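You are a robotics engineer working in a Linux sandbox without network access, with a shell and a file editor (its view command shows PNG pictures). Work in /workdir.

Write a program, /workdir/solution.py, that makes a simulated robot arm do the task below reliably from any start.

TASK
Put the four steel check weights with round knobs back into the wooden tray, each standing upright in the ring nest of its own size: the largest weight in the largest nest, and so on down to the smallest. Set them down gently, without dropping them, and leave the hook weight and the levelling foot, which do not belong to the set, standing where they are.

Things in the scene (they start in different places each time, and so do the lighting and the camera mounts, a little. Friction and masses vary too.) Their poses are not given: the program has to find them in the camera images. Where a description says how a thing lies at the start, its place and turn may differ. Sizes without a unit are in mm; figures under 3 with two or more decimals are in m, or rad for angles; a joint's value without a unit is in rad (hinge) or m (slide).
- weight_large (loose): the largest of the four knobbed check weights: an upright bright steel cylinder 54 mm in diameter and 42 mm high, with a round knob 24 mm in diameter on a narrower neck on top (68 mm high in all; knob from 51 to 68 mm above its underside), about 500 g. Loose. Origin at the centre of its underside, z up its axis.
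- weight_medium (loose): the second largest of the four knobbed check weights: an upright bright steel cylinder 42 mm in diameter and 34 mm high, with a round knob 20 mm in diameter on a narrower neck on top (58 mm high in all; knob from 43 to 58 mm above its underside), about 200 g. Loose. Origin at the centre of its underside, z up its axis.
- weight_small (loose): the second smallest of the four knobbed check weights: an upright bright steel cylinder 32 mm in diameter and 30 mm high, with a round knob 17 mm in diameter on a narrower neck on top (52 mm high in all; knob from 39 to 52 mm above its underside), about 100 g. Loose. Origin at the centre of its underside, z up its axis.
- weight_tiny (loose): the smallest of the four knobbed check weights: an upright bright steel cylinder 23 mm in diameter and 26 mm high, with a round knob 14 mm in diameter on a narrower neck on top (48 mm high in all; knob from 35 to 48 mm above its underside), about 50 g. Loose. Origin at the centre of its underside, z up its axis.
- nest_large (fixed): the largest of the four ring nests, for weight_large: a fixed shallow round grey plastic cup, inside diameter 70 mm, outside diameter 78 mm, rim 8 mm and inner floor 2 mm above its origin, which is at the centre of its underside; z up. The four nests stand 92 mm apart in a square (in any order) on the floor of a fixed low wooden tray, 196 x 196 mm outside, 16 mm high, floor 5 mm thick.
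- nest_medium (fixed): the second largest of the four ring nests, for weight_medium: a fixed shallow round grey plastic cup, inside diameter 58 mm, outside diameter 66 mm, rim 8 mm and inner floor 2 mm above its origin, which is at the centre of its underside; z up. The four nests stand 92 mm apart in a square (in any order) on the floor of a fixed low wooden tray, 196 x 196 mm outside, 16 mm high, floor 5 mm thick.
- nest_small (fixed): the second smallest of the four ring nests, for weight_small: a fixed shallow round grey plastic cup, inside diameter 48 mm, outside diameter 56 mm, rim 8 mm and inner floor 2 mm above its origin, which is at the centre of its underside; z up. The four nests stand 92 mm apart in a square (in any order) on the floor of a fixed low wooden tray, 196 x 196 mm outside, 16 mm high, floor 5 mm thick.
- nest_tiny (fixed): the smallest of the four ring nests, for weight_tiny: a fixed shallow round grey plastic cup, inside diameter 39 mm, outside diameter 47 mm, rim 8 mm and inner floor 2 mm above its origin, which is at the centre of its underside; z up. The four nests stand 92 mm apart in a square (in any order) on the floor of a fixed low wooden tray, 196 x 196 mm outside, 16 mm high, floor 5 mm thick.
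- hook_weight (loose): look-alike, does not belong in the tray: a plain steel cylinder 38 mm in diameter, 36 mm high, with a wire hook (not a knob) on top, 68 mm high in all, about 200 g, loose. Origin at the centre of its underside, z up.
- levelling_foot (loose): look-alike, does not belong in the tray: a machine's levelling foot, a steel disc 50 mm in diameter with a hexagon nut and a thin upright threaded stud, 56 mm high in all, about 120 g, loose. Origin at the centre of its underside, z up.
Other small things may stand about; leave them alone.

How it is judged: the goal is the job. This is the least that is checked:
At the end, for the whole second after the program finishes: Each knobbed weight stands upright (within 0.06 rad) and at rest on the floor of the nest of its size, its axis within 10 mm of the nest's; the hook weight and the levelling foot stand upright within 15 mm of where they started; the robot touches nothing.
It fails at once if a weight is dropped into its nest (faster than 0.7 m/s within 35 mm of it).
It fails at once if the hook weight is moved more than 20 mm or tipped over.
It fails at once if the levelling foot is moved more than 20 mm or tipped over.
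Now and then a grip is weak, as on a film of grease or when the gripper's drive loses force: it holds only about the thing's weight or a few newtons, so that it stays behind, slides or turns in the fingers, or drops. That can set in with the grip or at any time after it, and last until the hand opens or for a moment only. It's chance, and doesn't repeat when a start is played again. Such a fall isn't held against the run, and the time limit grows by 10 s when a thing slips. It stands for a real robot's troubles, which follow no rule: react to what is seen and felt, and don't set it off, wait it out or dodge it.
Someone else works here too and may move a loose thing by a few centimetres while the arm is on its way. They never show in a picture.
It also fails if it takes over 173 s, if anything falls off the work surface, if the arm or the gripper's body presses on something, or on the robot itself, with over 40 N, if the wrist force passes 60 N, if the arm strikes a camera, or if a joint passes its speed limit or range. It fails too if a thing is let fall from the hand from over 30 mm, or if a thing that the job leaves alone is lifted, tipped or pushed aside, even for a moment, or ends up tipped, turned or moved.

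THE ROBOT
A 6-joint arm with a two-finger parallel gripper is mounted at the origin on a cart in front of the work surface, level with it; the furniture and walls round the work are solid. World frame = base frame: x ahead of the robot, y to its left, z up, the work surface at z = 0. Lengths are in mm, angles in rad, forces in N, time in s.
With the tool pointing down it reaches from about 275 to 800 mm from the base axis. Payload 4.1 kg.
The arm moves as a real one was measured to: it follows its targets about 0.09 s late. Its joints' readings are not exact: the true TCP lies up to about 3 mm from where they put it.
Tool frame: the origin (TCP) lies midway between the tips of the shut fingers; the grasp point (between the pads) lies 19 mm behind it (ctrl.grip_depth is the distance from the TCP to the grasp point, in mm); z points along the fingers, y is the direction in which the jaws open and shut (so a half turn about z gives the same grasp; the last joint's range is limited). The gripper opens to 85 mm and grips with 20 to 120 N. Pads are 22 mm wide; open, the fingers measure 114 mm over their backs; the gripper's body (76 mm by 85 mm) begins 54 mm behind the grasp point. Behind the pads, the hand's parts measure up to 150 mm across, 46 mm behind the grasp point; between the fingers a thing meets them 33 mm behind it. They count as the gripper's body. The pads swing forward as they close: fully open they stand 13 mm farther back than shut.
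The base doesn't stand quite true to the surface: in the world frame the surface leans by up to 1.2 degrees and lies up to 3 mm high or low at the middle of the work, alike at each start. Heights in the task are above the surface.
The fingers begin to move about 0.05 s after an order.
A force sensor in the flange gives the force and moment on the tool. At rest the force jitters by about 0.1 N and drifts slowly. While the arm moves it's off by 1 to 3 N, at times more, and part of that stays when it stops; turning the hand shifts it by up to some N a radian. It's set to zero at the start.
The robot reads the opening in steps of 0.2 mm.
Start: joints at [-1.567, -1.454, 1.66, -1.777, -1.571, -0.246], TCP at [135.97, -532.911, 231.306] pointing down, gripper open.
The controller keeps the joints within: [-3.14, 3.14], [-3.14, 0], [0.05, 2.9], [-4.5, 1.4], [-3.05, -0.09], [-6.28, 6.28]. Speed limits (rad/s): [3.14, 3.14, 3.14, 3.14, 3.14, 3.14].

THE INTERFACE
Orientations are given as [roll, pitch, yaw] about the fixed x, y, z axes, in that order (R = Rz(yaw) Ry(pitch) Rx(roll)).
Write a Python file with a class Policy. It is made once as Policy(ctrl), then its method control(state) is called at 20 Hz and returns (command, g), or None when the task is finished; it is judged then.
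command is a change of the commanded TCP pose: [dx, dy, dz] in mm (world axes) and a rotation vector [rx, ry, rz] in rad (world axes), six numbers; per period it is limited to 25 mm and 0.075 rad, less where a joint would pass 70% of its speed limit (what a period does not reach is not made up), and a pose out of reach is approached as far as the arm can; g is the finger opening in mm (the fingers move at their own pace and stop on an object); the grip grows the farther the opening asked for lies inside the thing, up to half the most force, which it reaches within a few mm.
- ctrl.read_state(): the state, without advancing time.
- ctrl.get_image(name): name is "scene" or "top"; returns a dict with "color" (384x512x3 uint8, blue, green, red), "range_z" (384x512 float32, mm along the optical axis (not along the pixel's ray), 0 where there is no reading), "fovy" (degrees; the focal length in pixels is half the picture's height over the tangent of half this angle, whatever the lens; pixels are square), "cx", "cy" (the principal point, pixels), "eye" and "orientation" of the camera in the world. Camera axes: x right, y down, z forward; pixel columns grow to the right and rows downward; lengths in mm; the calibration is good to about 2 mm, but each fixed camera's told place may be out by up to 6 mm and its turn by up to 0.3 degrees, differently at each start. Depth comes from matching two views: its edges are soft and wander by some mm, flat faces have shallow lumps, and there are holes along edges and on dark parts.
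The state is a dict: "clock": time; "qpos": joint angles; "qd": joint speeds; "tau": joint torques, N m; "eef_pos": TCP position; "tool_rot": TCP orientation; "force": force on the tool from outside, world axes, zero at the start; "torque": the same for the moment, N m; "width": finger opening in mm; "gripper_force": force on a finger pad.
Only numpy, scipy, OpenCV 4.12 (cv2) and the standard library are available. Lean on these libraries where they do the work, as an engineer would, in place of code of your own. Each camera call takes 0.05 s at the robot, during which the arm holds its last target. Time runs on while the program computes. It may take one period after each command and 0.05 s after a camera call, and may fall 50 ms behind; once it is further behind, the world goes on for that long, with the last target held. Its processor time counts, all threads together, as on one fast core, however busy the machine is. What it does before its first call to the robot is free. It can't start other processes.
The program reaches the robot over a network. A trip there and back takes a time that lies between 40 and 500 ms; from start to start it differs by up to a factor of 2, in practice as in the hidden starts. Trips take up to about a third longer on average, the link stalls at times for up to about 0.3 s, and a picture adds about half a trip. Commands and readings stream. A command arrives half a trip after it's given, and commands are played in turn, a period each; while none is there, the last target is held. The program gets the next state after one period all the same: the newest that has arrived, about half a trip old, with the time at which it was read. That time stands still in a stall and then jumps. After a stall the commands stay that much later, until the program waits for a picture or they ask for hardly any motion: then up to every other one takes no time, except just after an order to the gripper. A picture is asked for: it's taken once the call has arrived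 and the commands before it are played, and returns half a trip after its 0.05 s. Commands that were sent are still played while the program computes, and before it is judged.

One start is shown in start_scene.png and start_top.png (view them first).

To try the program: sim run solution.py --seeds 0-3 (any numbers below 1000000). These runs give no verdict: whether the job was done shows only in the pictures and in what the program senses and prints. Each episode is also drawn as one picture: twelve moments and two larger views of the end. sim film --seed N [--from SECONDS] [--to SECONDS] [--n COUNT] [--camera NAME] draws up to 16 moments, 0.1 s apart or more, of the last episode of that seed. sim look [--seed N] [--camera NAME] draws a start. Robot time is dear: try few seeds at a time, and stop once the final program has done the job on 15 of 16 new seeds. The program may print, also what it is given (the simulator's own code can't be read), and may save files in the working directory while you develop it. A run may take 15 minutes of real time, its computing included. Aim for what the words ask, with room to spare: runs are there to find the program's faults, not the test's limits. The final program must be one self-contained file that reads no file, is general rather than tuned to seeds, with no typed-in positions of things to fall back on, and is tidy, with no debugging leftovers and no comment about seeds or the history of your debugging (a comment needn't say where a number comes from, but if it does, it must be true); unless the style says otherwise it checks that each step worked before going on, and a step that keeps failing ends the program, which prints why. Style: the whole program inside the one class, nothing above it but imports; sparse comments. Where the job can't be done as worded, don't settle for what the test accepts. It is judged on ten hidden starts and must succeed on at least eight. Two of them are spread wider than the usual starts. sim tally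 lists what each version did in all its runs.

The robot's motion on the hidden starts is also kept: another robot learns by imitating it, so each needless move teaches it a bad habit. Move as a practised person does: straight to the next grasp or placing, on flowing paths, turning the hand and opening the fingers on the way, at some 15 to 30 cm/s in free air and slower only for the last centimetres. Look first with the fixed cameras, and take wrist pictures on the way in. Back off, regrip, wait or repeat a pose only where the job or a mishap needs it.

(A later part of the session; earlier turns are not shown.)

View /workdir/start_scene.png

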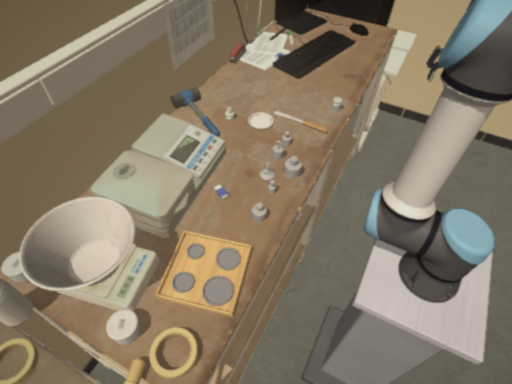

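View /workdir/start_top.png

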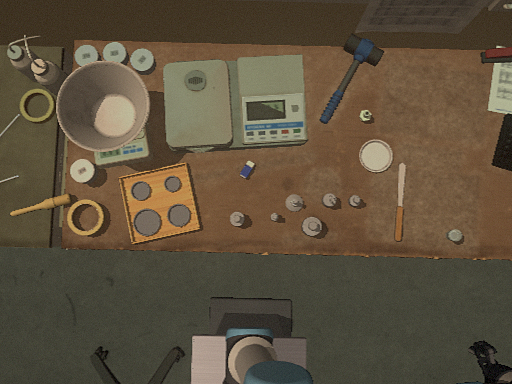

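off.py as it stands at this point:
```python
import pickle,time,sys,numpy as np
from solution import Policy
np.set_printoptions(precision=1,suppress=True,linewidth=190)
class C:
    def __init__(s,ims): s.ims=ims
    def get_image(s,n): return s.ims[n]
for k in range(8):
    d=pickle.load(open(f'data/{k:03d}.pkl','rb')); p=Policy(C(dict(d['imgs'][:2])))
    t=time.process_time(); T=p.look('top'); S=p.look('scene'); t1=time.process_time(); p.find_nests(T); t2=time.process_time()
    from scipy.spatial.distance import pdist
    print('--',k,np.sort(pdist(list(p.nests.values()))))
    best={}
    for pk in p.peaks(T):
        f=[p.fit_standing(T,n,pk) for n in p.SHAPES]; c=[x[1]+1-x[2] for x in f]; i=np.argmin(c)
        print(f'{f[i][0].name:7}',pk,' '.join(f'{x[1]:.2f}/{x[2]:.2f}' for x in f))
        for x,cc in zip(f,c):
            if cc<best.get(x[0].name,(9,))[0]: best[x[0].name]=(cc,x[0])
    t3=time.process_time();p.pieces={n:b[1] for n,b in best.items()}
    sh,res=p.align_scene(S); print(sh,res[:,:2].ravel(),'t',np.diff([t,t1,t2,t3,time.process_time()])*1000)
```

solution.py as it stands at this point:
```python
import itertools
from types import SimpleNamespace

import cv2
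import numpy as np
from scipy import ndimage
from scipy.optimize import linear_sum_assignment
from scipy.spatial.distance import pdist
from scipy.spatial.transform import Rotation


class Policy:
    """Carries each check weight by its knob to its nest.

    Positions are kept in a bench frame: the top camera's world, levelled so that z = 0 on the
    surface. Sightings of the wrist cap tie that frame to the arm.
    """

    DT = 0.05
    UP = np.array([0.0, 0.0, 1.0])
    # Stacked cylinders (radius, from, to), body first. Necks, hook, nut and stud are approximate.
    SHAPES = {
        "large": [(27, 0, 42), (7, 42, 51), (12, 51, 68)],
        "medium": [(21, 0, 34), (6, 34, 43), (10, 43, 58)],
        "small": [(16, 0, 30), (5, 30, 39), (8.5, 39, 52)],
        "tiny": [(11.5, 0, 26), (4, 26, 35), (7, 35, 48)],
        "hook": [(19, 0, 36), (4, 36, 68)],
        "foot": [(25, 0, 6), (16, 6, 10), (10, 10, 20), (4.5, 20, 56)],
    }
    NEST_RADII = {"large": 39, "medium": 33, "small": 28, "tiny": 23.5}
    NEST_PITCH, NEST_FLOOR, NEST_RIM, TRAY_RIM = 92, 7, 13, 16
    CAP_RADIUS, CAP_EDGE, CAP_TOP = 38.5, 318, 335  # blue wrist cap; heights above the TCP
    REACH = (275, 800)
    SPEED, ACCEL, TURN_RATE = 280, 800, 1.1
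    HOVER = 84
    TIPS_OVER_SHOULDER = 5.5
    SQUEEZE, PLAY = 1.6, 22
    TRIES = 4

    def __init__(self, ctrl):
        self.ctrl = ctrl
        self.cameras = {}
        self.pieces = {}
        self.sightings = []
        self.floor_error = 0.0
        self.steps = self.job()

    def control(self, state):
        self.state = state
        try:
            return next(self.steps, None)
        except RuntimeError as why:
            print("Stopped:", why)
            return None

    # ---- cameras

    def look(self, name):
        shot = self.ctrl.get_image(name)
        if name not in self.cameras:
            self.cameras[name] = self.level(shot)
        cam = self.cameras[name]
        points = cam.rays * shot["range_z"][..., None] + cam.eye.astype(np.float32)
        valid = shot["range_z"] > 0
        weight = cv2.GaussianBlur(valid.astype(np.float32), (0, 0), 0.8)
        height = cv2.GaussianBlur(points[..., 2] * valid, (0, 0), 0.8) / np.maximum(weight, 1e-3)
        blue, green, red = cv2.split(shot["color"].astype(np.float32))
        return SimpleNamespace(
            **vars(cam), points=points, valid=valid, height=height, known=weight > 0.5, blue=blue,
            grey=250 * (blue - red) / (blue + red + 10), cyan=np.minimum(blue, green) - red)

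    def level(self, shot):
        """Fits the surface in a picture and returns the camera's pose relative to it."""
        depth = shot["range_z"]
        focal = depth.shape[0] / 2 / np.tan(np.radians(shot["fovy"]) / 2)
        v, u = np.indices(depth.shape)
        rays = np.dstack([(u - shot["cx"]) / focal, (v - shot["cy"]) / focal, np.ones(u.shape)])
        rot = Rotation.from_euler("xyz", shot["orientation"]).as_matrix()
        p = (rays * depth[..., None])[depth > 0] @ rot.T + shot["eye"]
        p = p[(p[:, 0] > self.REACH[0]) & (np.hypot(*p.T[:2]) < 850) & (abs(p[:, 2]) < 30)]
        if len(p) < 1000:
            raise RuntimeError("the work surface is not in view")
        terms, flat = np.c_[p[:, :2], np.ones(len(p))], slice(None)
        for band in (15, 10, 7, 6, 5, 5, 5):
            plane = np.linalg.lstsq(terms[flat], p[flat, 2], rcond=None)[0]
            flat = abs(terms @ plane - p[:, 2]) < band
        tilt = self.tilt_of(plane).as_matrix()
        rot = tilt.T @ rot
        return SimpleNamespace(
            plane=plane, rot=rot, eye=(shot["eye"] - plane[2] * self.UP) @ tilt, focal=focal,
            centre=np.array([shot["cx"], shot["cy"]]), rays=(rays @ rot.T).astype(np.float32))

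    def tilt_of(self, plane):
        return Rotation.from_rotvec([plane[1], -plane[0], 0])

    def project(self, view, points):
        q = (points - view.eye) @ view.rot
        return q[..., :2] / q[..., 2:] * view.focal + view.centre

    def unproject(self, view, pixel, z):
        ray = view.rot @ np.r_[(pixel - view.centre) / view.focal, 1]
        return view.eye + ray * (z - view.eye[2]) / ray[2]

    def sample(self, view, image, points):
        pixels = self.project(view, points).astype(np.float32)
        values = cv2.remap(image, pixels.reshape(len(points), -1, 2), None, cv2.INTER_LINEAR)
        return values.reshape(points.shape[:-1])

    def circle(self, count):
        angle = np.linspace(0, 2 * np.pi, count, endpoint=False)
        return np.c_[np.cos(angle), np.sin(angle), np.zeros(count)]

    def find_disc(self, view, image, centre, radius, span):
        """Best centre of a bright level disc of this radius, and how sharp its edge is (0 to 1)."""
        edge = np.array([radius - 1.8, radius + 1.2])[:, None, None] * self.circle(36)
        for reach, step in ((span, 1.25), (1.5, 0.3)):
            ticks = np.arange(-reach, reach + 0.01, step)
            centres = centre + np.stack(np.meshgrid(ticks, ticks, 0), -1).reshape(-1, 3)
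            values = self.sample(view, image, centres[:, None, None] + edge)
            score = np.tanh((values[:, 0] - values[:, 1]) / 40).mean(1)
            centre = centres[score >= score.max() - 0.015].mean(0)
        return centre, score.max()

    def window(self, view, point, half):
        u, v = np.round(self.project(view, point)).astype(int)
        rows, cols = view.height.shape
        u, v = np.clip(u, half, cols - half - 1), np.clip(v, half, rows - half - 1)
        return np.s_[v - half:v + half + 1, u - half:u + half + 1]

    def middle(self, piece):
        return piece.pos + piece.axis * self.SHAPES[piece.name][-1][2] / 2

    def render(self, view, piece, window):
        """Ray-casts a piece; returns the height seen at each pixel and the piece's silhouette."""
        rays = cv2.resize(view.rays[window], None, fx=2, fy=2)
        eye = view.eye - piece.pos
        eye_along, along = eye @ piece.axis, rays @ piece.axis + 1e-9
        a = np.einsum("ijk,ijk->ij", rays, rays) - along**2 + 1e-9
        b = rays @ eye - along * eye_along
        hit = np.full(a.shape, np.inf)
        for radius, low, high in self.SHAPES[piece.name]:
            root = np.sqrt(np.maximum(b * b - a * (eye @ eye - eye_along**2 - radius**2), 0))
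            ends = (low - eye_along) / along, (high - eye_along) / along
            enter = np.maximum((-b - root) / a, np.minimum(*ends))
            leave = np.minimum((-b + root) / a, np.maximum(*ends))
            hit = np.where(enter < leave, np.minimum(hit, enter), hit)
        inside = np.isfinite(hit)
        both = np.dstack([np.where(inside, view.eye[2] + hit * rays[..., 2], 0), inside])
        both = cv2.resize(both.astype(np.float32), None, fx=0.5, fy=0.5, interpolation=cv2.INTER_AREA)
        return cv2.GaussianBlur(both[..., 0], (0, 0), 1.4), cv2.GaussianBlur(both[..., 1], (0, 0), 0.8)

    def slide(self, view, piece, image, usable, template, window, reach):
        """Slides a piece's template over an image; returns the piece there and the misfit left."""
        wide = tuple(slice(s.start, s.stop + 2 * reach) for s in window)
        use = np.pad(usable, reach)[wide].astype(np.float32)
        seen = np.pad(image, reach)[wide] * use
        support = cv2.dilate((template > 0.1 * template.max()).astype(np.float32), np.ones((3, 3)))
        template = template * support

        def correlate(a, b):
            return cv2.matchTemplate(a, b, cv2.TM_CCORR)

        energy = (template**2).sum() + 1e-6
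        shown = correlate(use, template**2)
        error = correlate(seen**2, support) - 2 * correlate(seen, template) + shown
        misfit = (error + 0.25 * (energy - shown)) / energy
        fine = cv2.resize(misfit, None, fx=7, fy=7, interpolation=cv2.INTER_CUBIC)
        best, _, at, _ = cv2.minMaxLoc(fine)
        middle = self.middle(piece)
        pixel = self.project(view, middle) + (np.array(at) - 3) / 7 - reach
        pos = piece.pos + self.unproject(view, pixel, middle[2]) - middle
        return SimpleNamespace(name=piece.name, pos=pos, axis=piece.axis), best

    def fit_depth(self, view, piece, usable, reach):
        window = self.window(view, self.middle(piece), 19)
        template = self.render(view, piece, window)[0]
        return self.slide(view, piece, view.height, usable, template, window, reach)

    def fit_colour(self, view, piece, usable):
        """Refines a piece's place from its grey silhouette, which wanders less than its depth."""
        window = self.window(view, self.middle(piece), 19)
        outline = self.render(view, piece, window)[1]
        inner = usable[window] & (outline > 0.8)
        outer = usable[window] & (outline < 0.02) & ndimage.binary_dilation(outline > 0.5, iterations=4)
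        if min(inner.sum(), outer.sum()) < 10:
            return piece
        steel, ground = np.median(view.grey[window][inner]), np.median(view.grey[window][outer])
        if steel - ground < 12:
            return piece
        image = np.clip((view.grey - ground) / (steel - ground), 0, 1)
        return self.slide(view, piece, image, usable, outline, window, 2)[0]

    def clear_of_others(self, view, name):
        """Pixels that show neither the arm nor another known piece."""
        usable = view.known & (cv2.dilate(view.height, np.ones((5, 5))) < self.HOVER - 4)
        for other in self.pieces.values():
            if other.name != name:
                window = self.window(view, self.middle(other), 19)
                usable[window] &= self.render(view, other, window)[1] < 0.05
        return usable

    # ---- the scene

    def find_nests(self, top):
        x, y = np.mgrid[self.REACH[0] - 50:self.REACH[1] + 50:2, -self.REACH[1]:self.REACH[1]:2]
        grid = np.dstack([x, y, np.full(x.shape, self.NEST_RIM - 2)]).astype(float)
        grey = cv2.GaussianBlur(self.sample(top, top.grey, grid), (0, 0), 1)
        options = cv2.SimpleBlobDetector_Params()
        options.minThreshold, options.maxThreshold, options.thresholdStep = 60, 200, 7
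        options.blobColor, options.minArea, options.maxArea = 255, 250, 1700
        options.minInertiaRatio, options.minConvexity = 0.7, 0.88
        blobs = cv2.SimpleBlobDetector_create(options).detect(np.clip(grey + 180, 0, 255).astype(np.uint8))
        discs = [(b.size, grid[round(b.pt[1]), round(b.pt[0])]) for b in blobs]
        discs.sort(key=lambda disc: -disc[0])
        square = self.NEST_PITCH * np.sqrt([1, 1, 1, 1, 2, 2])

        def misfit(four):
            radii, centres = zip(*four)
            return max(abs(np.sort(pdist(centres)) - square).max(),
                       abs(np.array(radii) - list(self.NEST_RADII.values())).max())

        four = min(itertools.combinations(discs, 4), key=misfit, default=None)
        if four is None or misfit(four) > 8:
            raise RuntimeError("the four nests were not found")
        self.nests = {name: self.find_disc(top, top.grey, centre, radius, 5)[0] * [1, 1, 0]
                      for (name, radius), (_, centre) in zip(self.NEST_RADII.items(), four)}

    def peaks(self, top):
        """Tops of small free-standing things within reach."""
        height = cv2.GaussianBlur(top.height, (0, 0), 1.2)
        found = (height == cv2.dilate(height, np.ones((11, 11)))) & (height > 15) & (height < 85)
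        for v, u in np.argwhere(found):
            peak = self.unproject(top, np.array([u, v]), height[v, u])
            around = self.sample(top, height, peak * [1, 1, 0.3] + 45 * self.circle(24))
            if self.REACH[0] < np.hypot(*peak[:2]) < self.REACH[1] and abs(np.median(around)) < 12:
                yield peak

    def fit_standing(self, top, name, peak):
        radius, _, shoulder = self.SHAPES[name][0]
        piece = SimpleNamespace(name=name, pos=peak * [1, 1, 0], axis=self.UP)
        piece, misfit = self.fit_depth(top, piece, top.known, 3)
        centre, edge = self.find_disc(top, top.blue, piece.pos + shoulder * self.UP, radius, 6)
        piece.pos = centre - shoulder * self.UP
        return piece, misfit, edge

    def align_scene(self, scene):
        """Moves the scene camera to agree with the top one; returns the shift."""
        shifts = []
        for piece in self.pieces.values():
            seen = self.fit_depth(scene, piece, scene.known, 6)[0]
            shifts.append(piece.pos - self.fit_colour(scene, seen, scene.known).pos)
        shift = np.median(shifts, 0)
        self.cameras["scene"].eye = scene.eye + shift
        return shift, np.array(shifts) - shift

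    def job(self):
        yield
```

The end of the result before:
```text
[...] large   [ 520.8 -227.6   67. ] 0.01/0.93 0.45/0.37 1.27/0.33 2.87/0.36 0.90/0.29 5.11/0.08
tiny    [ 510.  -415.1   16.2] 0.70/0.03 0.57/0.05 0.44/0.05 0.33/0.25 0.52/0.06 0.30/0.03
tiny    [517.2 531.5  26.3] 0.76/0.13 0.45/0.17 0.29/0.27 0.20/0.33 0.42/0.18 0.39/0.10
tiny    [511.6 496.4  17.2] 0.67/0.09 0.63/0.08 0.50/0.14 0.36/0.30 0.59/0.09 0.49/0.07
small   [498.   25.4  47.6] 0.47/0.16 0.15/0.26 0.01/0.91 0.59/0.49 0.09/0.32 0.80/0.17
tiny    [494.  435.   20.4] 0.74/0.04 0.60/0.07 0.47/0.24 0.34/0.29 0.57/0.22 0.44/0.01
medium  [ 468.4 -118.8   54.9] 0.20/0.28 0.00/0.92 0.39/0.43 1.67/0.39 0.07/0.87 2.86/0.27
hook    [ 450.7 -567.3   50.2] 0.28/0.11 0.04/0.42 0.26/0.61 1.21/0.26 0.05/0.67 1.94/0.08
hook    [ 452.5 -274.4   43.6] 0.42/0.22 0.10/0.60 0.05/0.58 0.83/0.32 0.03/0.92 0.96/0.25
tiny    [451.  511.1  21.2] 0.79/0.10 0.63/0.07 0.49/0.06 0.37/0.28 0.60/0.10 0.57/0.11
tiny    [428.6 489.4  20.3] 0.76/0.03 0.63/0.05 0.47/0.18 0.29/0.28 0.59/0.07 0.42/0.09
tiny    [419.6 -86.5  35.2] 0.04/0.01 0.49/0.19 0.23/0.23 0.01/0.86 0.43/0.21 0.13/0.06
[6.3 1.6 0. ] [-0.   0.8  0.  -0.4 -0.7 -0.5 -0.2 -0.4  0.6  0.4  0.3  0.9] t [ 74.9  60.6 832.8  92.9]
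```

```bash
cd /workdir; python3 - <<'E'
s=open('solution.py').read()
a=s.index("    def find_disc("); b=s.index("    def window(")
s=s[:a]+'''    def find_disc(self, view, image, centre, radii, span):
        """Fits a bright level disc; returns its centre, radius and edge strength (0 to 1)."""
        ring, step = self.circle(24), 1.5
        for _ in range(2):
            ticks = np.arange(-span, span + 0.01, step)
            centres = centre + np.stack(np.meshgrid(ticks, ticks, 0), -1).reshape(-1, 3)
            sizes = np.arange(radii[0] - 1.5, radii[-1] + 1.51, step)
            values = self.sample(view, image, centres[:, None, None] + sizes[:, None, None] * ring)
            gap = round(3 / step)
            score = np.tanh((values[:, :-gap] - values[:, gap:]) / 40).mean(2)
            where, which = np.nonzero(score >= score.max() - 0.02)
            centre, radius = centres[where].mean(0), sizes[which].mean() + 1.5
            ring, step, span, radii = self.circle(40), 0.5, 1.5, (radius - 1.5, radius + 1.5)
        return centre, radius, score.max()

'''+s[b:]
s=s.replace("height=height, known=weight > 0.5, blue=blue,\n","height=height.clip(-20, 250),\n            known=weight > 0.5, bright=100 * np.log(blue + 20),\n")
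s=s.replace("best, _, at, _ = cv2.minMaxLoc(fine)","at = cv2.minMaxLoc(fine)[2]").replace("axis=piece.axis), best","axis=piece.axis), misfit.min()")
s=s.replace("centre, radius, 5)[0] * [1, 1, 0]","centre, [radius], 4.5)[0] * [1, 1, 0]")
s=s.replace("        self.ctrl = ctrl\n","        cv2.setNumThreads(1)\n        self.ctrl = ctrl\n")
s=s.replace("        self.sightings = []\n","")
s=s.replace("    TRIES = 4\n","    TRIES = 4\n    CELL, MAP_CORNER, MAP_SIZE = 3, np.array([0, -900]), (330, 600)\n")
a=s.index("    def fit_standing(")
s=s[:a]+'''    def identify(self, top, peaks):
        """Names the standing pieces by their diameter in colour and their shape in depth."""
        names = list(self.SHAPES)
        cost, fits = np.ones((len(names), len(peaks) + len(names))), {}
        for j, peak in enumerate(peaks):
            if peak[2] < 24:
                continue
            centre, radius, edge = self.find_disc(top, top.bright, np.r_[peak[:2], 30], (9, 28), 7.5)
            for i, name in enumerate(names):
                size, _, shoulder = self.SHAPES[name][0]
                off = abs(radius + 0.6 - size)
                if edge > 0.5 and off < 2.5:
                    pos = self.unproject(top, self.project(top, centre), shoulder) * [1, 1, 0]
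                    fits[i, j] = SimpleNamespace(name=name, pos=pos, axis=self.UP)
                    misfit = self.fit_depth(top, fits[i, j], top.known, 2)[1]
                    cost[i, j] = 2 * misfit + 0.25 * off + 1 - edge
        self.dbg = cost, peaks
        return {names[i]: fits[i, j] for i, j in zip(*linear_sum_assignment(cost)) if cost[i, j] < 0.8}

    def align_scene(self, scene):
        """Moves the scene camera to agree with the top one; returns the shift."""
        shifts = []
        for piece in self.pieces.values():
            seen = self.fit_depth(scene, piece, scene.known, 6)[0]
            shifts.append(piece.pos - self.fit_colour(scene, seen, scene.known).pos)
        shift = np.median(shifts, 0)
        self.cameras["scene"].eye = scene.eye + shift
        return shift

    def survey(self):
        top, scene = self.look("top"), self.look("scene")
        self.find_nests(top)
        peaks = list(self.peaks(top))
        self.pieces = self.identify(top, peaks)
        missing = set(self.NEST_RADII) - set(self.pieces)
        if missing:
            raise RuntimeError(f"weights not found: {sorted(missing)}")
        self.map_fixtures(top, peaks)
        # Until the hand has been seen, the truth is taken to lie midway between the cameras.
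        plane = (top.plane + scene.plane) / 2
        self.tilt = self.tilt_of(plane)
        self.origin = plane[2] * self.UP - self.align_scene(scene) / 2
        self.pos = self.to_bench(self.state["eef_pos"])
        self.rot = self.tilt.inv() * Rotation.from_euler("xyz", self.state["tool_rot"])
        self.opening = min(self.state["width"], 85)

    def to_bench(self, point):
        return self.tilt.inv().apply(point - self.origin)

    def hand_error(self, top):
        """Where the top camera sees the upright hand, less where the arm is told to hold it."""
        guess = self.pos + self.CAP_EDGE * self.UP
        centre, radius, edge = self.find_disc(top, 2 * top.cyan, guess, [self.CAP_RADIUS], 15)
        points = top.points[self.window(top, centre, 20)].reshape(-1, 3)
        cap = points[(np.hypot(*(points - centre).T[:2]) < 24) & (abs(points[:, 2] - centre[2]) < 40)]
        if edge < 0.5 or len(cap) < 50:
            return np.zeros(3)
        rise = np.median(cap[:, 2]) - self.CAP_TOP - self.pos[2]
        print("cap", radius, edge, rise)
        return self.unproject(top, self.project(top, centre), guess[2] + rise) - guess

    def track(self, scene, name):
        """Follows pieces that were moved since the last look; False if the named one is lost."""
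        misfits = {}
        for piece in list(self.pieces.values()):
            if piece.name != name and np.linalg.norm(piece.pos - self.pieces[name].pos) > 260:
                continue
            usable = self.clear_of_others(scene, piece.name)
            seen, misfit = self.fit_depth(scene, piece, usable, 1)
            moved, better = self.fit_depth(scene, piece, usable, 26)
            if piece.name == name or (misfit > 0.3 and better < 0.2):
                seen = self.fit_colour(scene, moved if better < misfit - 0.03 else seen, usable)
                print("track", piece.name, seen.pos - piece.pos, round(misfit, 2), round(better, 2))
                if better < 0.25 and np.linalg.norm(seen.pos - piece.pos) > 3:
                    self.pieces[piece.name] = seen
            misfits[piece.name] = better
        return misfits[name] < 0.25

    # ---- free space

    def cell(self, points):
        index = np.round((points[..., :2] - self.MAP_CORNER) / self.CELL).astype(int)
        return np.clip(index, 0, np.array(self.MAP_SIZE) - 1)

    def stamp(self, grid, start, end, radius, value):
        ends = [tuple(map(int, self.cell(p)[::-1])) for p in (start, end)]
        return cv2.line(grid, *ends, float(value), round(2 * radius / self.CELL))

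    def map_fixtures(self, top, peaks):
        """Height map of all but the known pieces."""
        points = top.points[top.valid & (top.height > 9) & (top.height < 250)]
        points = points[(points[:, 0] > self.REACH[0]) & (points[:, 2] < 250)]
        grid = np.zeros(self.MAP_SIZE, np.float32)
        np.maximum.at(grid, tuple(self.cell(points).T), points[:, 2])
        # Thin hooks and studs read low in depth, so unknown things count as tall as those.
        for peak in peaks:
            if peak[2] > 27:
                self.stamp(grid, peak, peak, 10, max(peak[2], 68))
        for piece in self.pieces.values():
            self.stamp(grid, piece.pos, piece.pos, self.SHAPES[piece.name][0][0] + 13, 0)
        self.fixtures = grid

    def obstacles(self, margin, without=None):
        grid = self.fixtures
        for piece in self.pieces.values():
            if piece.name == without:
                continue
            for radius, low, high in self.SHAPES[piece.name]:
                start, end = piece.pos + np.outer([low, high], piece.axis)
                top = max(start[2], end[2]) + radius * np.hypot(*piece.axis[:2])
                radius = max(radius, 12 * (piece.name == "hook"))
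                grid = np.maximum(grid, self.stamp(np.zeros_like(grid), start, end, radius, top))
        size = 2 * round(margin / self.CELL) + 1
        return cv2.dilate(grid, cv2.getStructuringElement(cv2.MORPH_ELLIPSE, (size, size)))

    def hand_outline(self, opening):
        """Points on the hand's leading surfaces, in the tool frame."""
        back = opening / 2 + 14.5
        tips = [(x, y, 0) for x in (-11, 0, 11) for y in np.linspace(-back, back, 11)]
        links = [(x, side * (back + t * (75 - back)), -28 - 32 * t)
                 for x in (-14, 0, 14) for side in (-1, 1) for t in np.linspace(0, 1, 7)]
        rings = [radius * self.circle(20) - behind * self.UP
                 for radius, behind in ((43, 70), (43, 120), (43, 180), (60, 260))]
        return np.vstack([tips, links, *rings])

    def lowest(self, grid, outline, places, rotations):
        """The lowest TCP height at which the outline clears the map, for each pose."""
        offsets = outline @ rotations.as_matrix().transpose(0, 2, 1)
        cells = self.cell(np.reshape(places, (-1, 1, 3)) + offsets)
        return (grid[cells[..., 0], cells[..., 1]] - offsets[..., 2]).max(1)

    def pointing_down(self, yaw):
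        return Rotation.from_euler("xyz", np.stack(np.broadcast_arrays(np.pi, 0, yaw), -1))

    def plan_grasp(self, piece):
        """A knob grasp with room for the fingers, its jaws across the scene camera's view if it may."""
        shoulder, knob = self.SHAPES[piece.name][0][2], 2 * self.SHAPES[piece.name][-1][0]
        point = piece.pos + (shoulder + self.TIPS_OVER_SHOULDER) * piece.axis
        sight = piece.pos - self.cameras["scene"].eye
        turns = np.radians(np.arange(-90, 91, 15))
        rotations = self.pointing_down(np.arctan2(sight[1], sight[0]) + turns)
        grids = [self.obstacles(margin, piece.name) for margin in (3, 6, 12)]
        for opening in (knob + self.PLAY, knob + self.PLAY * 0.6):
            outline = self.hand_outline(opening)
            tight = np.array([self.lowest(g, outline, point, rotations) > point[2] - 3 for g in grids])
            cost = [100, 2, 1] @ tight + 0.2 * abs(turns) + 0.4 * (rotations * self.rot.inv()).magnitude()
            if cost.min() < 100:
                return SimpleNamespace(point=point, rot=rotations[int(cost.argmin())], opening=opening, size=knob)
        raise RuntimeError(f"no room for the fingers beside the {piece.name} weight")

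    def load_outline(self, name, point, rot):
        """The underside of a standing weight gripped at this pose, in the tool frame."""
        radius = self.SHAPES[name][0][0]
        disc = np.vstack([radius * self.circle(16), radius / 2 * self.circle(8)])
        return rot.inv().apply(disc + self.pieces[name].pos - point)

    def plan_order(self, names):
        """The order that needs the least lifting over other things and the least empty travel."""
        def barrier(name, other, spot):
            start, end = self.pieces[name].pos, self.nests[name]
            line = start + np.linspace(0, 1, 40)[:, None] * (end - start)
            room = self.SHAPES[name][0][0] + self.SHAPES[other][0][0] + 14
            return np.hypot(*(line - spot).T[:2]).min() < room

        blocks = {(a, b, placed): barrier(a, b, self.nests[b] if placed else self.pieces[b].pos)
                  for a, b in itertools.permutations(names, 2) for placed in (False, True)}

        def cost(order):
            stops = [self.pos] + [self.nests[name] for name in order]
            return sum(np.linalg.norm(self.pieces[a].pos - stops[i])
                       + 400 * any(blocks[a, b, j < i] for j, b in enumerate(order) if j != i)
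                       for i, a in enumerate(order))

        return min(itertools.permutations(names), key=cost)

    # ---- motion

    def step(self, pos=None, rot=None):
        pos, rot = self.pos if pos is None else pos, self.rot if rot is None else rot
        change = self.tilt.apply([pos - self.pos, (rot * self.rot.inv()).as_rotvec()])
        self.pos, self.rot = np.array(pos), rot
        return change.ravel(), float(self.opening)

    def ramp(self, distance, speed=SPEED, accel=ACCEL, duration=0.0):
        """Progress from 0 to 1, one value per period, with a soft start and stop."""
        rise = min(1.3 * speed / accel, np.sqrt(1.3 * distance / accel)) + 1e-6
        duration = max(duration, 2 * rise, distance / speed + rise)
        count = int(np.ceil(duration / self.DT))
        t = (np.arange(count) + 0.5) / count * duration
        pace = np.sin(np.pi / 2 * np.minimum(np.minimum(t, duration - t) / rise, 1)) ** 2
        return np.r_[0, np.cumsum(pace)] / pace.sum()

    def route(self, goal, rot, outline, grid, floor):
        """An arch from here to the goal that keeps the outline clear of the map."""
        turn = (rot * self.rot.inv()).as_rotvec()
        along = self.ramp(np.hypot(*(goal - self.pos)[:2]), duration=1.6 * np.linalg.norm(turn) / self.TURN_RATE)
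        spin = self.ramp(1, 1, 1, 0)
        spin = np.interp(np.linspace(0, 1, len(along)), np.linspace(0, 1, len(spin)), spin)
        places = self.pos + along[:, None] * (goal - self.pos)
        rotations = Rotation.from_rotvec(spin[:, None] * turn) * self.rot
        need = np.maximum(self.lowest(grid, outline, places, rotations) + 9, floor)
        crest = max(need.max() + 10, self.pos[2], goal[2])

        def climb(start, need):
            slow = len(need) * self.DT * 0.8 if start >= need.max() else 0.0
            z = start + (crest - start) * self.ramp(crest - start, 200, duration=slow)
            return z - crest, max(0, (np.searchsorted(z, need - 1e-6) - np.arange(len(need))).max())

        (up, lead), (down, trail) = climb(self.pos[2], need), climb(goal[2], need[::-1])
        if self.pos[2] >= crest:
            down, trail = self.glide(goal[2] - crest, need[::-1] - crest)
        trail += max(0, max(len(up), len(down)) - lead - len(along) - trail)
        index = np.pad(np.arange(len(along)), (lead, trail), "edge")
        path = places[index]
        path[:, 2] = (crest + np.pad(up, (0, len(index) - len(up))))
        path[:, 2] = np.minimum(path[:, 2], crest + np.pad(down, (0, len(index) - len(down)))[::-1])
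        return path[1:], rotations[index[1:]]

    def glide(self, depth, need):
        """The most gradual descent, as seen back from its end, that stays above what is needed."""
        for share in (1.0, 0.75, 0.5, 0.0):
            z = depth * (1 - self.ramp(-depth, 200, duration=share * (len(need) - 1) * self.DT))
            trail = max(0, (np.searchsorted(z, need - 1e-6) - np.arange(len(need))).max())
            if trail <= 2:
                break
        return z, trail

    def follow(self, path, rotations, holding=None):
        for pos, rot in zip(path, rotations):
            if holding and not self.holds(holding):
                return False
            yield self.step(pos, rot)
        return True

    def wait(self, done, limit):
        for _ in range(round(limit / self.DT)):
            if done():
                return True
            yield self.step()
        return done()

    def settle(self):
        yield from self.wait(lambda: abs(self.state["qd"]).max() < 0.02 and np.linalg.norm(
            self.to_bench(self.state["eef_pos"]) - self.pos) < 8, 2)

    def holds(self, grasp):
        return self.state["gripper_force"] > 1 or self.state["width"] > grasp.size - 1

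    # ---- the job

    def job(self):
        self.survey()
        self.calibrated = False
        for name in self.plan_order(list(self.NEST_RADII)):
            grasp = yield from self.pick(name)
            yield from self.place(name, grasp)
        yield from self.withdraw()
        top = self.look("top")
        for name, nest in self.nests.items():
            c = self.find_disc(top, top.bright, nest + (7 + self.SHAPES[name][0][2]) * self.UP, [self.SHAPES[name][0][0] - .6], 9)
            print("final", name, (c[0] - nest)[:2], c[1:], self.fit_depth(top, self.pieces[name], top.known, 2)[1])

    def move_free(self, goal, rot, opening):
        self.opening = opening
        yield from self.follow(*self.route(goal, rot, self.hand_outline(opening), self.obstacles(12), self.HOVER))

    def withdraw(self):
        goal = np.r_[self.pos[:2] * 340 / np.hypot(*self.pos[:2]), 150]
        yield from self.move_free(goal, self.rot, self.opening)

    def pick(self, name):
        grasp = self.plan_grasp(self.pieces[name])
        yield from self.move_free(np.r_[grasp.point[:2], self.HOVER], grasp.rot, grasp.opening)
        if not self.calibrated:
            yield self.step()
            yield self.step()
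            error = self.hand_error(self.look("top"))
            print("hand error", error)
            self.pos, self.origin = self.pos + error, self.origin - self.tilt.apply(error)
            self.calibrated = True
        if not self.track(self.look("scene"), name):
            raise RuntimeError("lost")
        grasp = self.plan_grasp(self.pieces[name])
        self.opening = grasp.opening
        yield from self.descend(name, grasp)
        self.opening = grasp.size - self.SQUEEZE
        ok = yield from self.wait(lambda: self.state["gripper_force"] > 12, 1.5)
        print("grip", name, ok, self.state["width"], self.state["gripper_force"], self.state["force"], self.state["clock"])
        return grasp

    def descend(self, name, grasp):
        """Lines up above the knob while sinking towards it, then comes straight down."""
        turn = (grasp.rot * self.rot.inv()).as_rotvec()
        start, rot, shift = self.pos, self.rot, grasp.point - self.pos
        across = self.ramp(np.hypot(*shift[:2]), 150, duration=1.6 * np.linalg.norm(turn) / self.TURN_RATE)
        down = self.ramp(abs(shift[2]), 100, 450)
        lead = 0
        if np.hypot(*shift[:2]) > 5 or np.linalg.norm(turn) > 0.1:
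            lead = max(0, len(across) - np.searchsorted(down * abs(shift[2]), start[2] - self.HOVER + 11) - 1)
        count = max(len(across), lead + len(down))
        across = np.pad(across, (0, count - len(across)), "edge")
        down = np.pad(down, (lead, count - lead - len(down)), "edge")
        path = start + np.c_[across, across, down] * shift
        yield from self.follow(path[1:], Rotation.from_rotvec(across[1:, None] * turn) * rot)

    def place(self, name, grasp):
        piece = self.pieces[name]
        seat = self.nests[name] + grasp.point - piece.pos + (self.NEST_FLOOR + self.floor_error) * self.UP
        outline = np.vstack([self.hand_outline(grasp.size), self.load_outline(name, grasp.point, grasp.rot)])
        grid = np.maximum(self.obstacles(14, name), self.TRAY_RIM)
        path, rotations = self.route(seat + 2.5 * self.UP, self.rot, outline, grid, 0)
        print("crest", path[:, 2].max() - grasp.point[2])
        slow = np.flatnonzero(path[:, 2] > seat[2] + 14)[-1] + 1
        if not (yield from self.follow(path[:slow], rotations[:slow], grasp)):
            raise RuntimeError("dropped")
        touch = yield from self.lower(seat, grasp)
        print("touch", touch, self.state["clock"])
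        self.opening = grasp.opening
        for _ in range(3):
            yield self.step()
        print("tray hand error", self.hand_error(self.look("top")))
        self.pieces[name] = SimpleNamespace(name=name, pos=self.nests[name] + self.NEST_FLOOR * self.UP, axis=self.UP)
        if touch is not None and abs(touch) < 3:
            self.floor_error += 0.7 * touch

    def lower(self, seat, grasp):
        """Sinks ever more slowly until the wrist feels the floor; returns its height over the seat."""
        forces = []
        while self.pos[2] > seat[2] - 7 and self.holds(grasp):
            forces.append(self.state["force"][2])
            felt = self.to_bench(self.state["eef_pos"])[2] - seat[2]
            if len(forces) > 3 and felt < 20 and forces[-1] - np.median(forces[-9:-2]) > 3.5:
                return felt
            speed = np.clip(5 + 6 * (self.pos[2] - seat[2] - 1.5), 5, 80)
            yield self.step(np.r_[seat[:2], self.pos[2] - speed * self.DT])
        return None
'''
open('solution.py','w').write(s)
E
cat > off.py <<'E'
import pickle,time,sys,glob,numpy as np
from solution import Policy
np.set_printoptions(precision=2,suppress=True,linewidth=190)
class C:
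    def __init__(s,ims): s.ims=ims
    def get_image(s,n): return s.ims[n]
for k in range(8):
    d=pickle.load(open(f'data/{k:03d}.pkl','rb')); p=Policy(C(dict(d['imgs'][:2]))); p.state=d['state']
    t=time.process_time(); p.survey(); t1=time.process_time(); o=p.plan_order(list(p.NEST_RADII))
    print('--',k,list(p.pieces),o,t1-t)
    c,pk=p.dbg
    for j,q in enumerate(pk):
        if (c[:,j]!=1).any(): print(q,c[:,j])
log,ims=pickle.load(open('d2/e1.pkl','rb'))
ct=C(dict(top=ims[0][1],scene=ims[0][2])); p=Policy(ct); p.state=ims[0][3]; p.survey()
for t,a,b,s in ims[1:]:
    ct.ims=dict(top=a,scene=b); p.pos=p.to_bench(s['eef_pos']); print(t,p.pos,p.hand_error(p.look('top')))
    if t.startswith('hover'):
        old=dict(p.pieces); t=time.process_time(); p.track(p.look('scene'),'large'); print(time.process_time()-t); p.pieces=old
E
OMP_NUM_THREADS=1 python3 off.py
```

```text
-- 0 ['large', 'medium', 'small', 'tiny', 'hook', 'foot'] ('small', 'large', 'medium', 'tiny') 1.3344795099999998
[ 641.06 -123.     45.95] [1.   0.64 1.   1.   0.35 1.  ]
[ 587.36 -187.84   51.67] [1.   0.3  1.   1.   0.79 1.  ]
[558.5   25.42  66.18] [0.27 1.   1.   1.   1.   1.  ]
[ 512.43 -204.28   32.23] [1.   1.   1.   0.25 1.   1.  ]
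[ 480.89 -306.39   37.17] [1.74 1.   1.   1.   1.   0.64]
[ 453.33 -558.58   49.75] [1.   1.   1.15 1.   0.59 1.  ]
[ 447.43 -197.28   43.89] [1.   1.   0.28 1.   1.   1.  ]
-- 1 ['large', 'medium', 'small', 'tiny', 'hook', 'foot'] ('small', 'tiny', 'large', 'medium') 0.3724784529999998
[ 602.5  -193.4    43.46] [1.   1.   0.29 1.   1.   1.  ]
[545.48 -23.43  31.62] [1.95 1.   1.   1.   1.   0.34]
[ 537.59 -352.74   52.71] [1.   0.24 1.   1.   0.72 1.  ]
[ 497.95 -228.34   65.15] [ 0.22  1.    1.    1.    1.   14.26]
[456.99  19.79  45.01] [1.   0.66 1.   1.   0.22 1.  ]
[ 440.44 -550.44   51.62] [1.   1.   0.85 1.   1.   1.  ]
[439.52 -40.76  30.37] [1.   1.   1.   0.54 1.   1.  ]
-- 2 ['large', 'medium', 'small', 'tiny', 'hook', 'foot'] ('small', 'medium', 'tiny', 'large') 0.7299867789999999
[589.63 -80.11  34.68] [1.69 1.   1.   1.   1.   0.56]
[ 574.49 -289.75   44.68] [1.   0.68 1.   1.   0.31 1.  ]
[555.37  32.8   53.38] [1.   0.16 1.   1.   0.75 1.  ]
[ 498.36 -129.27   35.37] [1.   1.   1.   0.24 1.   1.  ]
[ 476.59 -208.98   65.48] [ 0.14  1.    1.    1.    1.   15.78]
[ 464.26 -356.31   45.82] [1.   1.   0.38 1.   1.   1.  ]
[ 447.65 -565.98   48.82] [1.   1.   1.17 1.   0.62 1.  ]
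-- 3 ['large', 'medium', 'small', 'tiny', 'hook', 'foot'] ('large', 'small', 'tiny', 'medium') 0.6302155490000003
[637.81 -78.27  32.72] [1.   1.   1.   0.41 1.   1.  ]
[ 597.48 -229.58   44.36] [1.   0.76 1.   1.   0.32 1.  ]
[ 515.59 -221.88   68.07] [ 0.22  1.    1.    1.    1.   18.42]
[ 456.62 -310.11   57.03] [1.   0.24 1.   1.   0.96 1.  ]
[ 448.39 -127.74   30.86] [2.03 1.   1.   1.   1.   0.33]
[ 449.32 -559.1    46.62] [1.   1.   1.31 1.   0.71 1.  ]
[434.34 -57.84  44.57] [1.   1.   0.21 1.   1.   1.  ]
-- 4 ['large', 'medium', 'small', 'tiny', 'hook', 'foot'] ('tiny', 'medium', 'large', 'small') 0.8380149780000004
[548.16  92.93  54.15] [1.   0.1  1.   1.   0.67 1.  ]
[ 517.55 -282.78   43.35] [1.   0.67 1.   1.   0.24 1.  ]
[ 513.86 -139.09   44.49] [1.   1.   0.16 1.   1.   1.  ]
[507.92 -36.67  62.3 ] [ 0.16  1.    1.    1.    1.   14.3 ]
[ 450.86 -140.12   35.98] [1.   1.   1.   0.29 1.   1.  ]
[ 436.94 -557.1    49.69] [1.   1.   1.23 1.   0.72 1.  ]
[ 437.56 -294.03   36.38] [1.6  1.   1.   1.   1.   0.58]
-- 5 ['large', 'medium', 'small', 'tiny', 'hook', 'foot'] ('large', 'medium', 'small', 'tiny') 0.6300196900000001
[ 555.33 -202.13   65.39] [ 0.14  1.    1.    1.    1.   16.21]
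[523.37   3.95  30.08] [2.03 1.   1.   1.   1.   0.37]
[ 513.15 -352.2    34.94] [1.   1.   1.   0.34 1.   1.  ]
[ 494.55 -250.56   45.87] [1.   1.   0.17 1.   1.   1.  ]
[ 476.4  -185.97   42.09] [1.   0.64 1.   1.   0.16 1.  ]
[477.85  54.89  51.12] [1.   0.15 1.   1.   0.64 1.  ]
[ 443.55 -558.03   49.44] [1.   1.   1.23 1.   0.78 1.  ]
-- 6 ['large', 'medium', 'small', 'tiny', 'hook'] ('small', 'large', 'medium', 'tiny') 0.36030272700000054
[ 668.63 -211.6    43.16] [1.   1.   0.18 1.   1.   1.  ]
[551.35 -34.13  43.33] [1.   0.68 1.   1.   0.18 1.  ]
[ 498.39 -184.96   51.93] [1.   0.2  1.   1.   0.63 1.  ]
[ 490.5  -287.72   36.  ] [1.   1.   1.   0.25 1.   1.  ]
[461.9   46.3   66.66] [ 0.14  1.    1.    1.    1.   16.29]
[ 443.59 -554.03   48.59] [1.   1.   1.24 1.   1.   1.  ]
-- 7 ['large', 'medium', 'small', 'tiny', 'hook', 'foot'] ('medium', 'small', 'tiny', 'large') 0.36514327800000057
[ 586.44 -297.17   31.85] [1.96 1.   1.   1.   1.   0.29]
[ 520.79 -227.62   66.97] [ 0.2   1.    1.    1.    1.   16.32]
[498.05  25.43  47.58] [1.   1.   0.19 1.   1.   1.  ]
[ 468.36 -118.77   54.91] [1.   0.14 1.   1.   0.72 1.  ]
[ 450.7  -567.34   50.21] [1.   1.   1.47 1.   0.56 1.  ]
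[ 452.49 -274.35   43.6 ] [1.   0.74 1.   1.   0.24 1.  ]
[419.62 -86.49  35.23] [1.   1.   1.   0.24 1.   1.  ]
cap 38.0 0.92213535 -8.335232884118113
hover [557.5   27.1   96.97] [-4.13  1.   -8.34]
track large [16.6  -8.45  0.  ] 0.25 0.02
0.09291031899999957
cap 38.10344827586207 0.9210674 -8.026408210390613
hover2 [557.51  27.09  96.98] [-4.25  0.96 -8.03]
track large [15.2  -8.55  0.  ] 0.21 0.05
0.09301364399999912
cap 38.015625 0.89763486 -8.303166659800723
hover3 [557.5   27.09  96.98] [-4.27  0.87 -8.3 ]
track large [15.71 -7.69  0.  ] 0.21 0.14
0.07638161899999929
cap 38.01923076923077 0.86370677 -8.644771523604085
down [573.2   17.9   51.12] [-4.32  1.39 -8.64]
cap 37.96153846153846 0.86374855 -8.64662395053977
closed [573.34  17.85  51.38] [-4.71  1.51 -8.65]
cap 37.92307692307692 0.86311877 -8.503849032817058
lifted [572.37  17.82  91.63] [-3.95  1.41 -8.5 ]
cap 39.111111111111114 0.84161985 -7.265914449088882
over [466.26 260.02  91.24] [-2.36 -1.22 -7.27]
cap 37.689655172413794 0.8640172 -16.026278600109947
end [572.58  17.71 102.13] [ -4.13   1.52 -16.03]
```

```bash
cd /workdir; sed -i 's/= 38.5, 318, 335/= 38, 311, 327/' solution.py; mkdir -p logs; cat > dev.py <<'E'
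import sys, pickle, numpy as np
sys.path.insert(0,'/workdir')
import solution
np.set_printoptions(precision=1,suppress=True,linewidth=190)
class Tap:
    def __init__(s,c): s.c=c; s.ims=[]; s.grip_depth=c.grip_depth
    def read_state(s): return s.c.read_state()
    def get_image(s,n):
        im=s.c.get_image(n); s.ims.append((n,im,s.c.read_state())); return im
class Policy(solution.Policy):
    def __init__(s,c): s.tap=Tap(c); super().__init__(s.tap); s.log=[]; s.nim=0
    def control(s,st):
        out=super().control(st)
        s.log.append((st,getattr(s,'pos',None),out))
        key='%.2f'%s.tap.ims[0][1]['eye'][0]
        if len(s.log)==1: print('key',key); s.f=open(f'/workdir/logs/{key}.pkl','wb')
        while s.nim<len(s.tap.ims): pickle.dump(('im',s.tap.ims[s.nim]),s.f); s.nim+=1
        pickle.dump(('st',s.log[-1]),s.f); s.f.flush()
        return out
E
sim run dev.py --seeds 0-3
```

```text
seed 0: ran (35.1 s, 0.85 s of it while the program computed)
  peaks (forces smoothed over 0.04 s; joint_speed as a share of its limit): {'wrist_N': 29.51, 'joint_speed': 0.24}
  printed:
    key 449.77
    cap 38.86842105263158 0.9367095 1.5543212890625
    hand error [-3.   0.9  1.6]
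    track large [-0.1  1.5  0. ] 0.03 0.03
    grip large True 23.12 19.747246205806732 [-3.5  0.7  3.2] 4.9917
    crest 37.477783203125
    touch -1.3716206908977853 8.75
    cap 39.0 0.8444279 1.6931197728527891
    tray hand error [ 1.8 -5.2  1.7]
    track small [-0.2  0.5  0. ] 0.05 0.05
    grip small True 16.150000000000002 15.560362637043 [-0.5  0.6  2.3] 12.7
    crest 36.5576171875
    touch 0.6284313206079375 15.6583
    cap 38.9 0.8226984 1.5168974632861207
    tray hand error [ 1.3 -4.9  1.5]
    track tiny [ 2.1 -1.1  0. ] 0.04 0.04
    grip tiny True 13.090000000000002 14.976920932531357 [-0.2  1.   0.1] 19.6417
    crest 40.7430419921875
    touch -0.6314193676198272 22.5417
    cap 38.73809523809524 0.90110433 2.092375683040359
    tray hand error [ 0.6 -4.5  2.1]
    track medium [ 0.7 -0.5  0. ] 0.03 0.03
    grip medium True 18.87 22.259251177310944 [0.1 1.1 1.4] 27.4333
    crest 75.0
    touch -0.61510419124577 31.425
    cap 38.95 0.8337166 1.665545088885736
    tray hand error [ 1.1 -4.7  1.7]
    final large [ 2.  -1.7] (np.float64(26.136842105263153), np.float32(0.8306988)) 0.014310223
    final medium [ 3.5 -2.2] (np.float64(20.205555555555552), np.float32(0.7799484)) 0.048159517
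    final small [ 2.3 -2. ] (np.float64(15.608333333333334), np.float32(0.731552)) 0.040462214
    final tiny [ 2.1 -1.8] (np.float64(11.150000000000002), np.float32(0.4760843)) 0.101433486
seed 1: ran (36.66 s, 0.68 s of it while the program computed)
  peaks (forces smoothed over 0.04 s; joint_speed as a share of its limit): {'wrist_N': 14.07, 'joint_speed': 0.24}
  printed:
    key 449.48
    cap 38.52272727272727 0.91110677 -1.3936767578125
    hand error [-2.7  5.4 -1.4]
    track small [-0.2  1.5 -0. ] 0.04 0.04
    grip small True 15.81 21.053906679153442 [1.  1.4 0.8] 5.3417
    crest 75.0
    touch -2.2766710462203434 9.35
    cap 39.19230769230769 0.8635889 0.7729997878378043
    tray hand error [ 0.8 -4.5  0.8]
    track tiny [ 0.2 -0.5  0. ] 0.07 0.07
    grip tiny True 12.750000000000002 20.04814088344574 [0.3 0.4 0.7] 13.3333
    crest 87.0
    touch 0.47434594379211603 16.3833
    cap 38.9 0.8569273 1.1870253863752396
    tray hand error [ 0.4 -4.   1.2]
    track large [ 0.8  0.4 -0. ] 0.02 0.02
    grip large True 23.12 20.059842467308044 [ 2.1 -0.6  2.7] 20.9333
    crest 87.0
    touch -0.47145316856695274 24.2833
    cap 39.088235294117645 0.8659666 1.1410985448451285
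    tray hand error [ 0.6 -4.   1.1]
    track medium [0.2 1.  0. ] 0.02 0.02
    grip medium True 18.87 23.82002502679825 [0.4 0.4 0. ] 28.8667
    crest 75.0
    touch -0.8977074393421063 32.8667
    cap 38.6 0.9054472 0.47068343413499747
    tray hand error [-0.1 -3.5  0.5]
    final large [ 1.1 -0.7] (np.float64(26.2), np.float32(0.7634198)) 0.019544058
    final medium [ 1.5 -0.6] (np.float64(20.2), np.float32(0.75699186)) 0.029278135
    final small [ 1.4 -0.6] (np.float64(15.218181818181819), np.float32(0.63245285)) 0.035882402
    final tiny [ 1.5 -1.3] (np.float64(10.44761904761905), np.float32(0.5225156)) 0.177627
seed 2: ran (34.59 s, 0.72 s of it while the program computed)
  peaks (forces smoothed over 0.04 s; joint_speed as a share of its limit): {'wrist_N': 21.26, 'joint_speed': 0.23}; upsets: ['weight_large was moved 19 mm at 6.1 s']
  printed:
    key 436.17
    cap 38.72222222222222 0.92533034 -0.996337890625
    hand error [ 0.7  4.6 -1. ]
    track small [-0.4 -0.2  0. ] 0.05 0.05
    grip small True 16.150000000000002 15.996304750442505 [0.4 0.2 0.9] 5.0
    crest 61.0
    touch -1.8350012485948426 8.9083
    cap 38.8 0.79473525 1.0730382504436093
    tray hand error [-0.6 -4.3  1.1]
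    track large [15.8 -8.8  0. ] 0.22 0.02
    grip large True 23.12 19.864978194236755 [-1.8 -0.8  4.6] 12.6083
    crest 39.9742431640625
    touch 0.646505675333259 15.2667
    cap 38.9 0.80622846 2.2466620944488085
    tray hand error [ 0.1 -5.   2.2]
    track medium [-0.1 -0.8  0. ] 0.02 0.02
    grip medium True 18.87 23.51008504629135 [-0.4 -0.   0.8] 19.8417
    crest 55.0
    touch -0.6206876176770635 23.0917
    cap 38.56896551724138 0.87126523 0.9641279091723476
    tray hand error [-0.9 -4.1  1. ]
    track tiny [ 0.8 -1.8 -0. ] 0.06 0.06
    grip tiny True 12.920000000000002 18.113677203655243 [-0.3 -0.2  0.4] 27.4167
    crest 39.9742431640625
    touch -0.43569596264546107 30.8083
    cap 38.964285714285715 0.7980886 0.7629029698499465
    tray hand error [-0.1 -4.3  0.8]
    final large [ 0.5 -0.7] (np.float64(25.94545454545454), np.float32(0.8143209)) 0.022514956
    final medium [ 0.5 -0.3] (np.float64(20.163157894736838), np.float32(0.72903645)) 0.027323617
    final small [ 1.6 -0.8] (np.float64(15.114285714285716), np.float32(0.7422222)) 0.06917393
    final tiny [ 2.1 -0.6] (np.float64(11.721428571428572), np.float32(0.43907198)) 0.09770015
seed 3: ran (27.36 s, 0.92 s of it while the program computed)
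  peaks (forces smoothed over 0.04 s; joint_speed as a share of its limit): {'wrist_N': 31.61, 'joint_speed': 0.21}; upsets: ['weight_large was moved 25 mm at 2.4 s']
  printed:
    key 451.34
    cap 39.111111111111114 0.8958639 4.9468994140625
    hand error [1.  0.9 4.9]
    track large [-13.5  21.2  -0. ] 0.53 0.02
    track small [-0.   4.2 -0. ] 0.06 0.06
    grip small True 15.98 23.34569978294894 [ 0.3  0.4 10.2] 5.075
    crest 87.00000000000011
    touch 2.491861774541327 8.7333
    cap 38.77777777777778 0.84630585 -2.524654639625737
    tray hand error [-1.5 -3.5 -2.5]
    track medium [-1.   1.9  0. ] 0.01 0.01
    grip medium True 19.55 12.670862070517614 [-0.7 -1.1 17.3] 12.4583
    crest 38.649902343750014
    touch 0.4991563473947451 14.6083
    cap 38.77777777777778 0.8604604 -3.6054276568565413
    tray hand error [-1.7 -3.3 -3.6]
    track tiny [-0.6  2.4  0. ] 0.04 0.04
    grip tiny True 20.400000000000002 19.036065638065338 [ 0.3 -0.4  4.5] 18.5
    crest 36.914794921875
    touch 1.0693132238184617 21.1
    cap 38.9 0.8139517 -3.1079036323475435
    tray hand error [-1.3 -3.8 -3.1]
    track large [-0.3  4.2 -0. ] 0.03 0.03
    grip large True 23.630000000000003 12.15732725802809 [-4.4 -1.2 15.3] 25.275
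    crest 74.00000000000023
    Stopped: dropped
seed 0 drawn, picture: /workdir/pics/film_14_0.png
seed 1 drawn, picture: /workdir/pics/film_14_1.png
seed 2 drawn, picture: /workdir/pics/film_14_2.png
seed 3 drawn, picture: /workdir/pics/film_14_3.png
4 run
```

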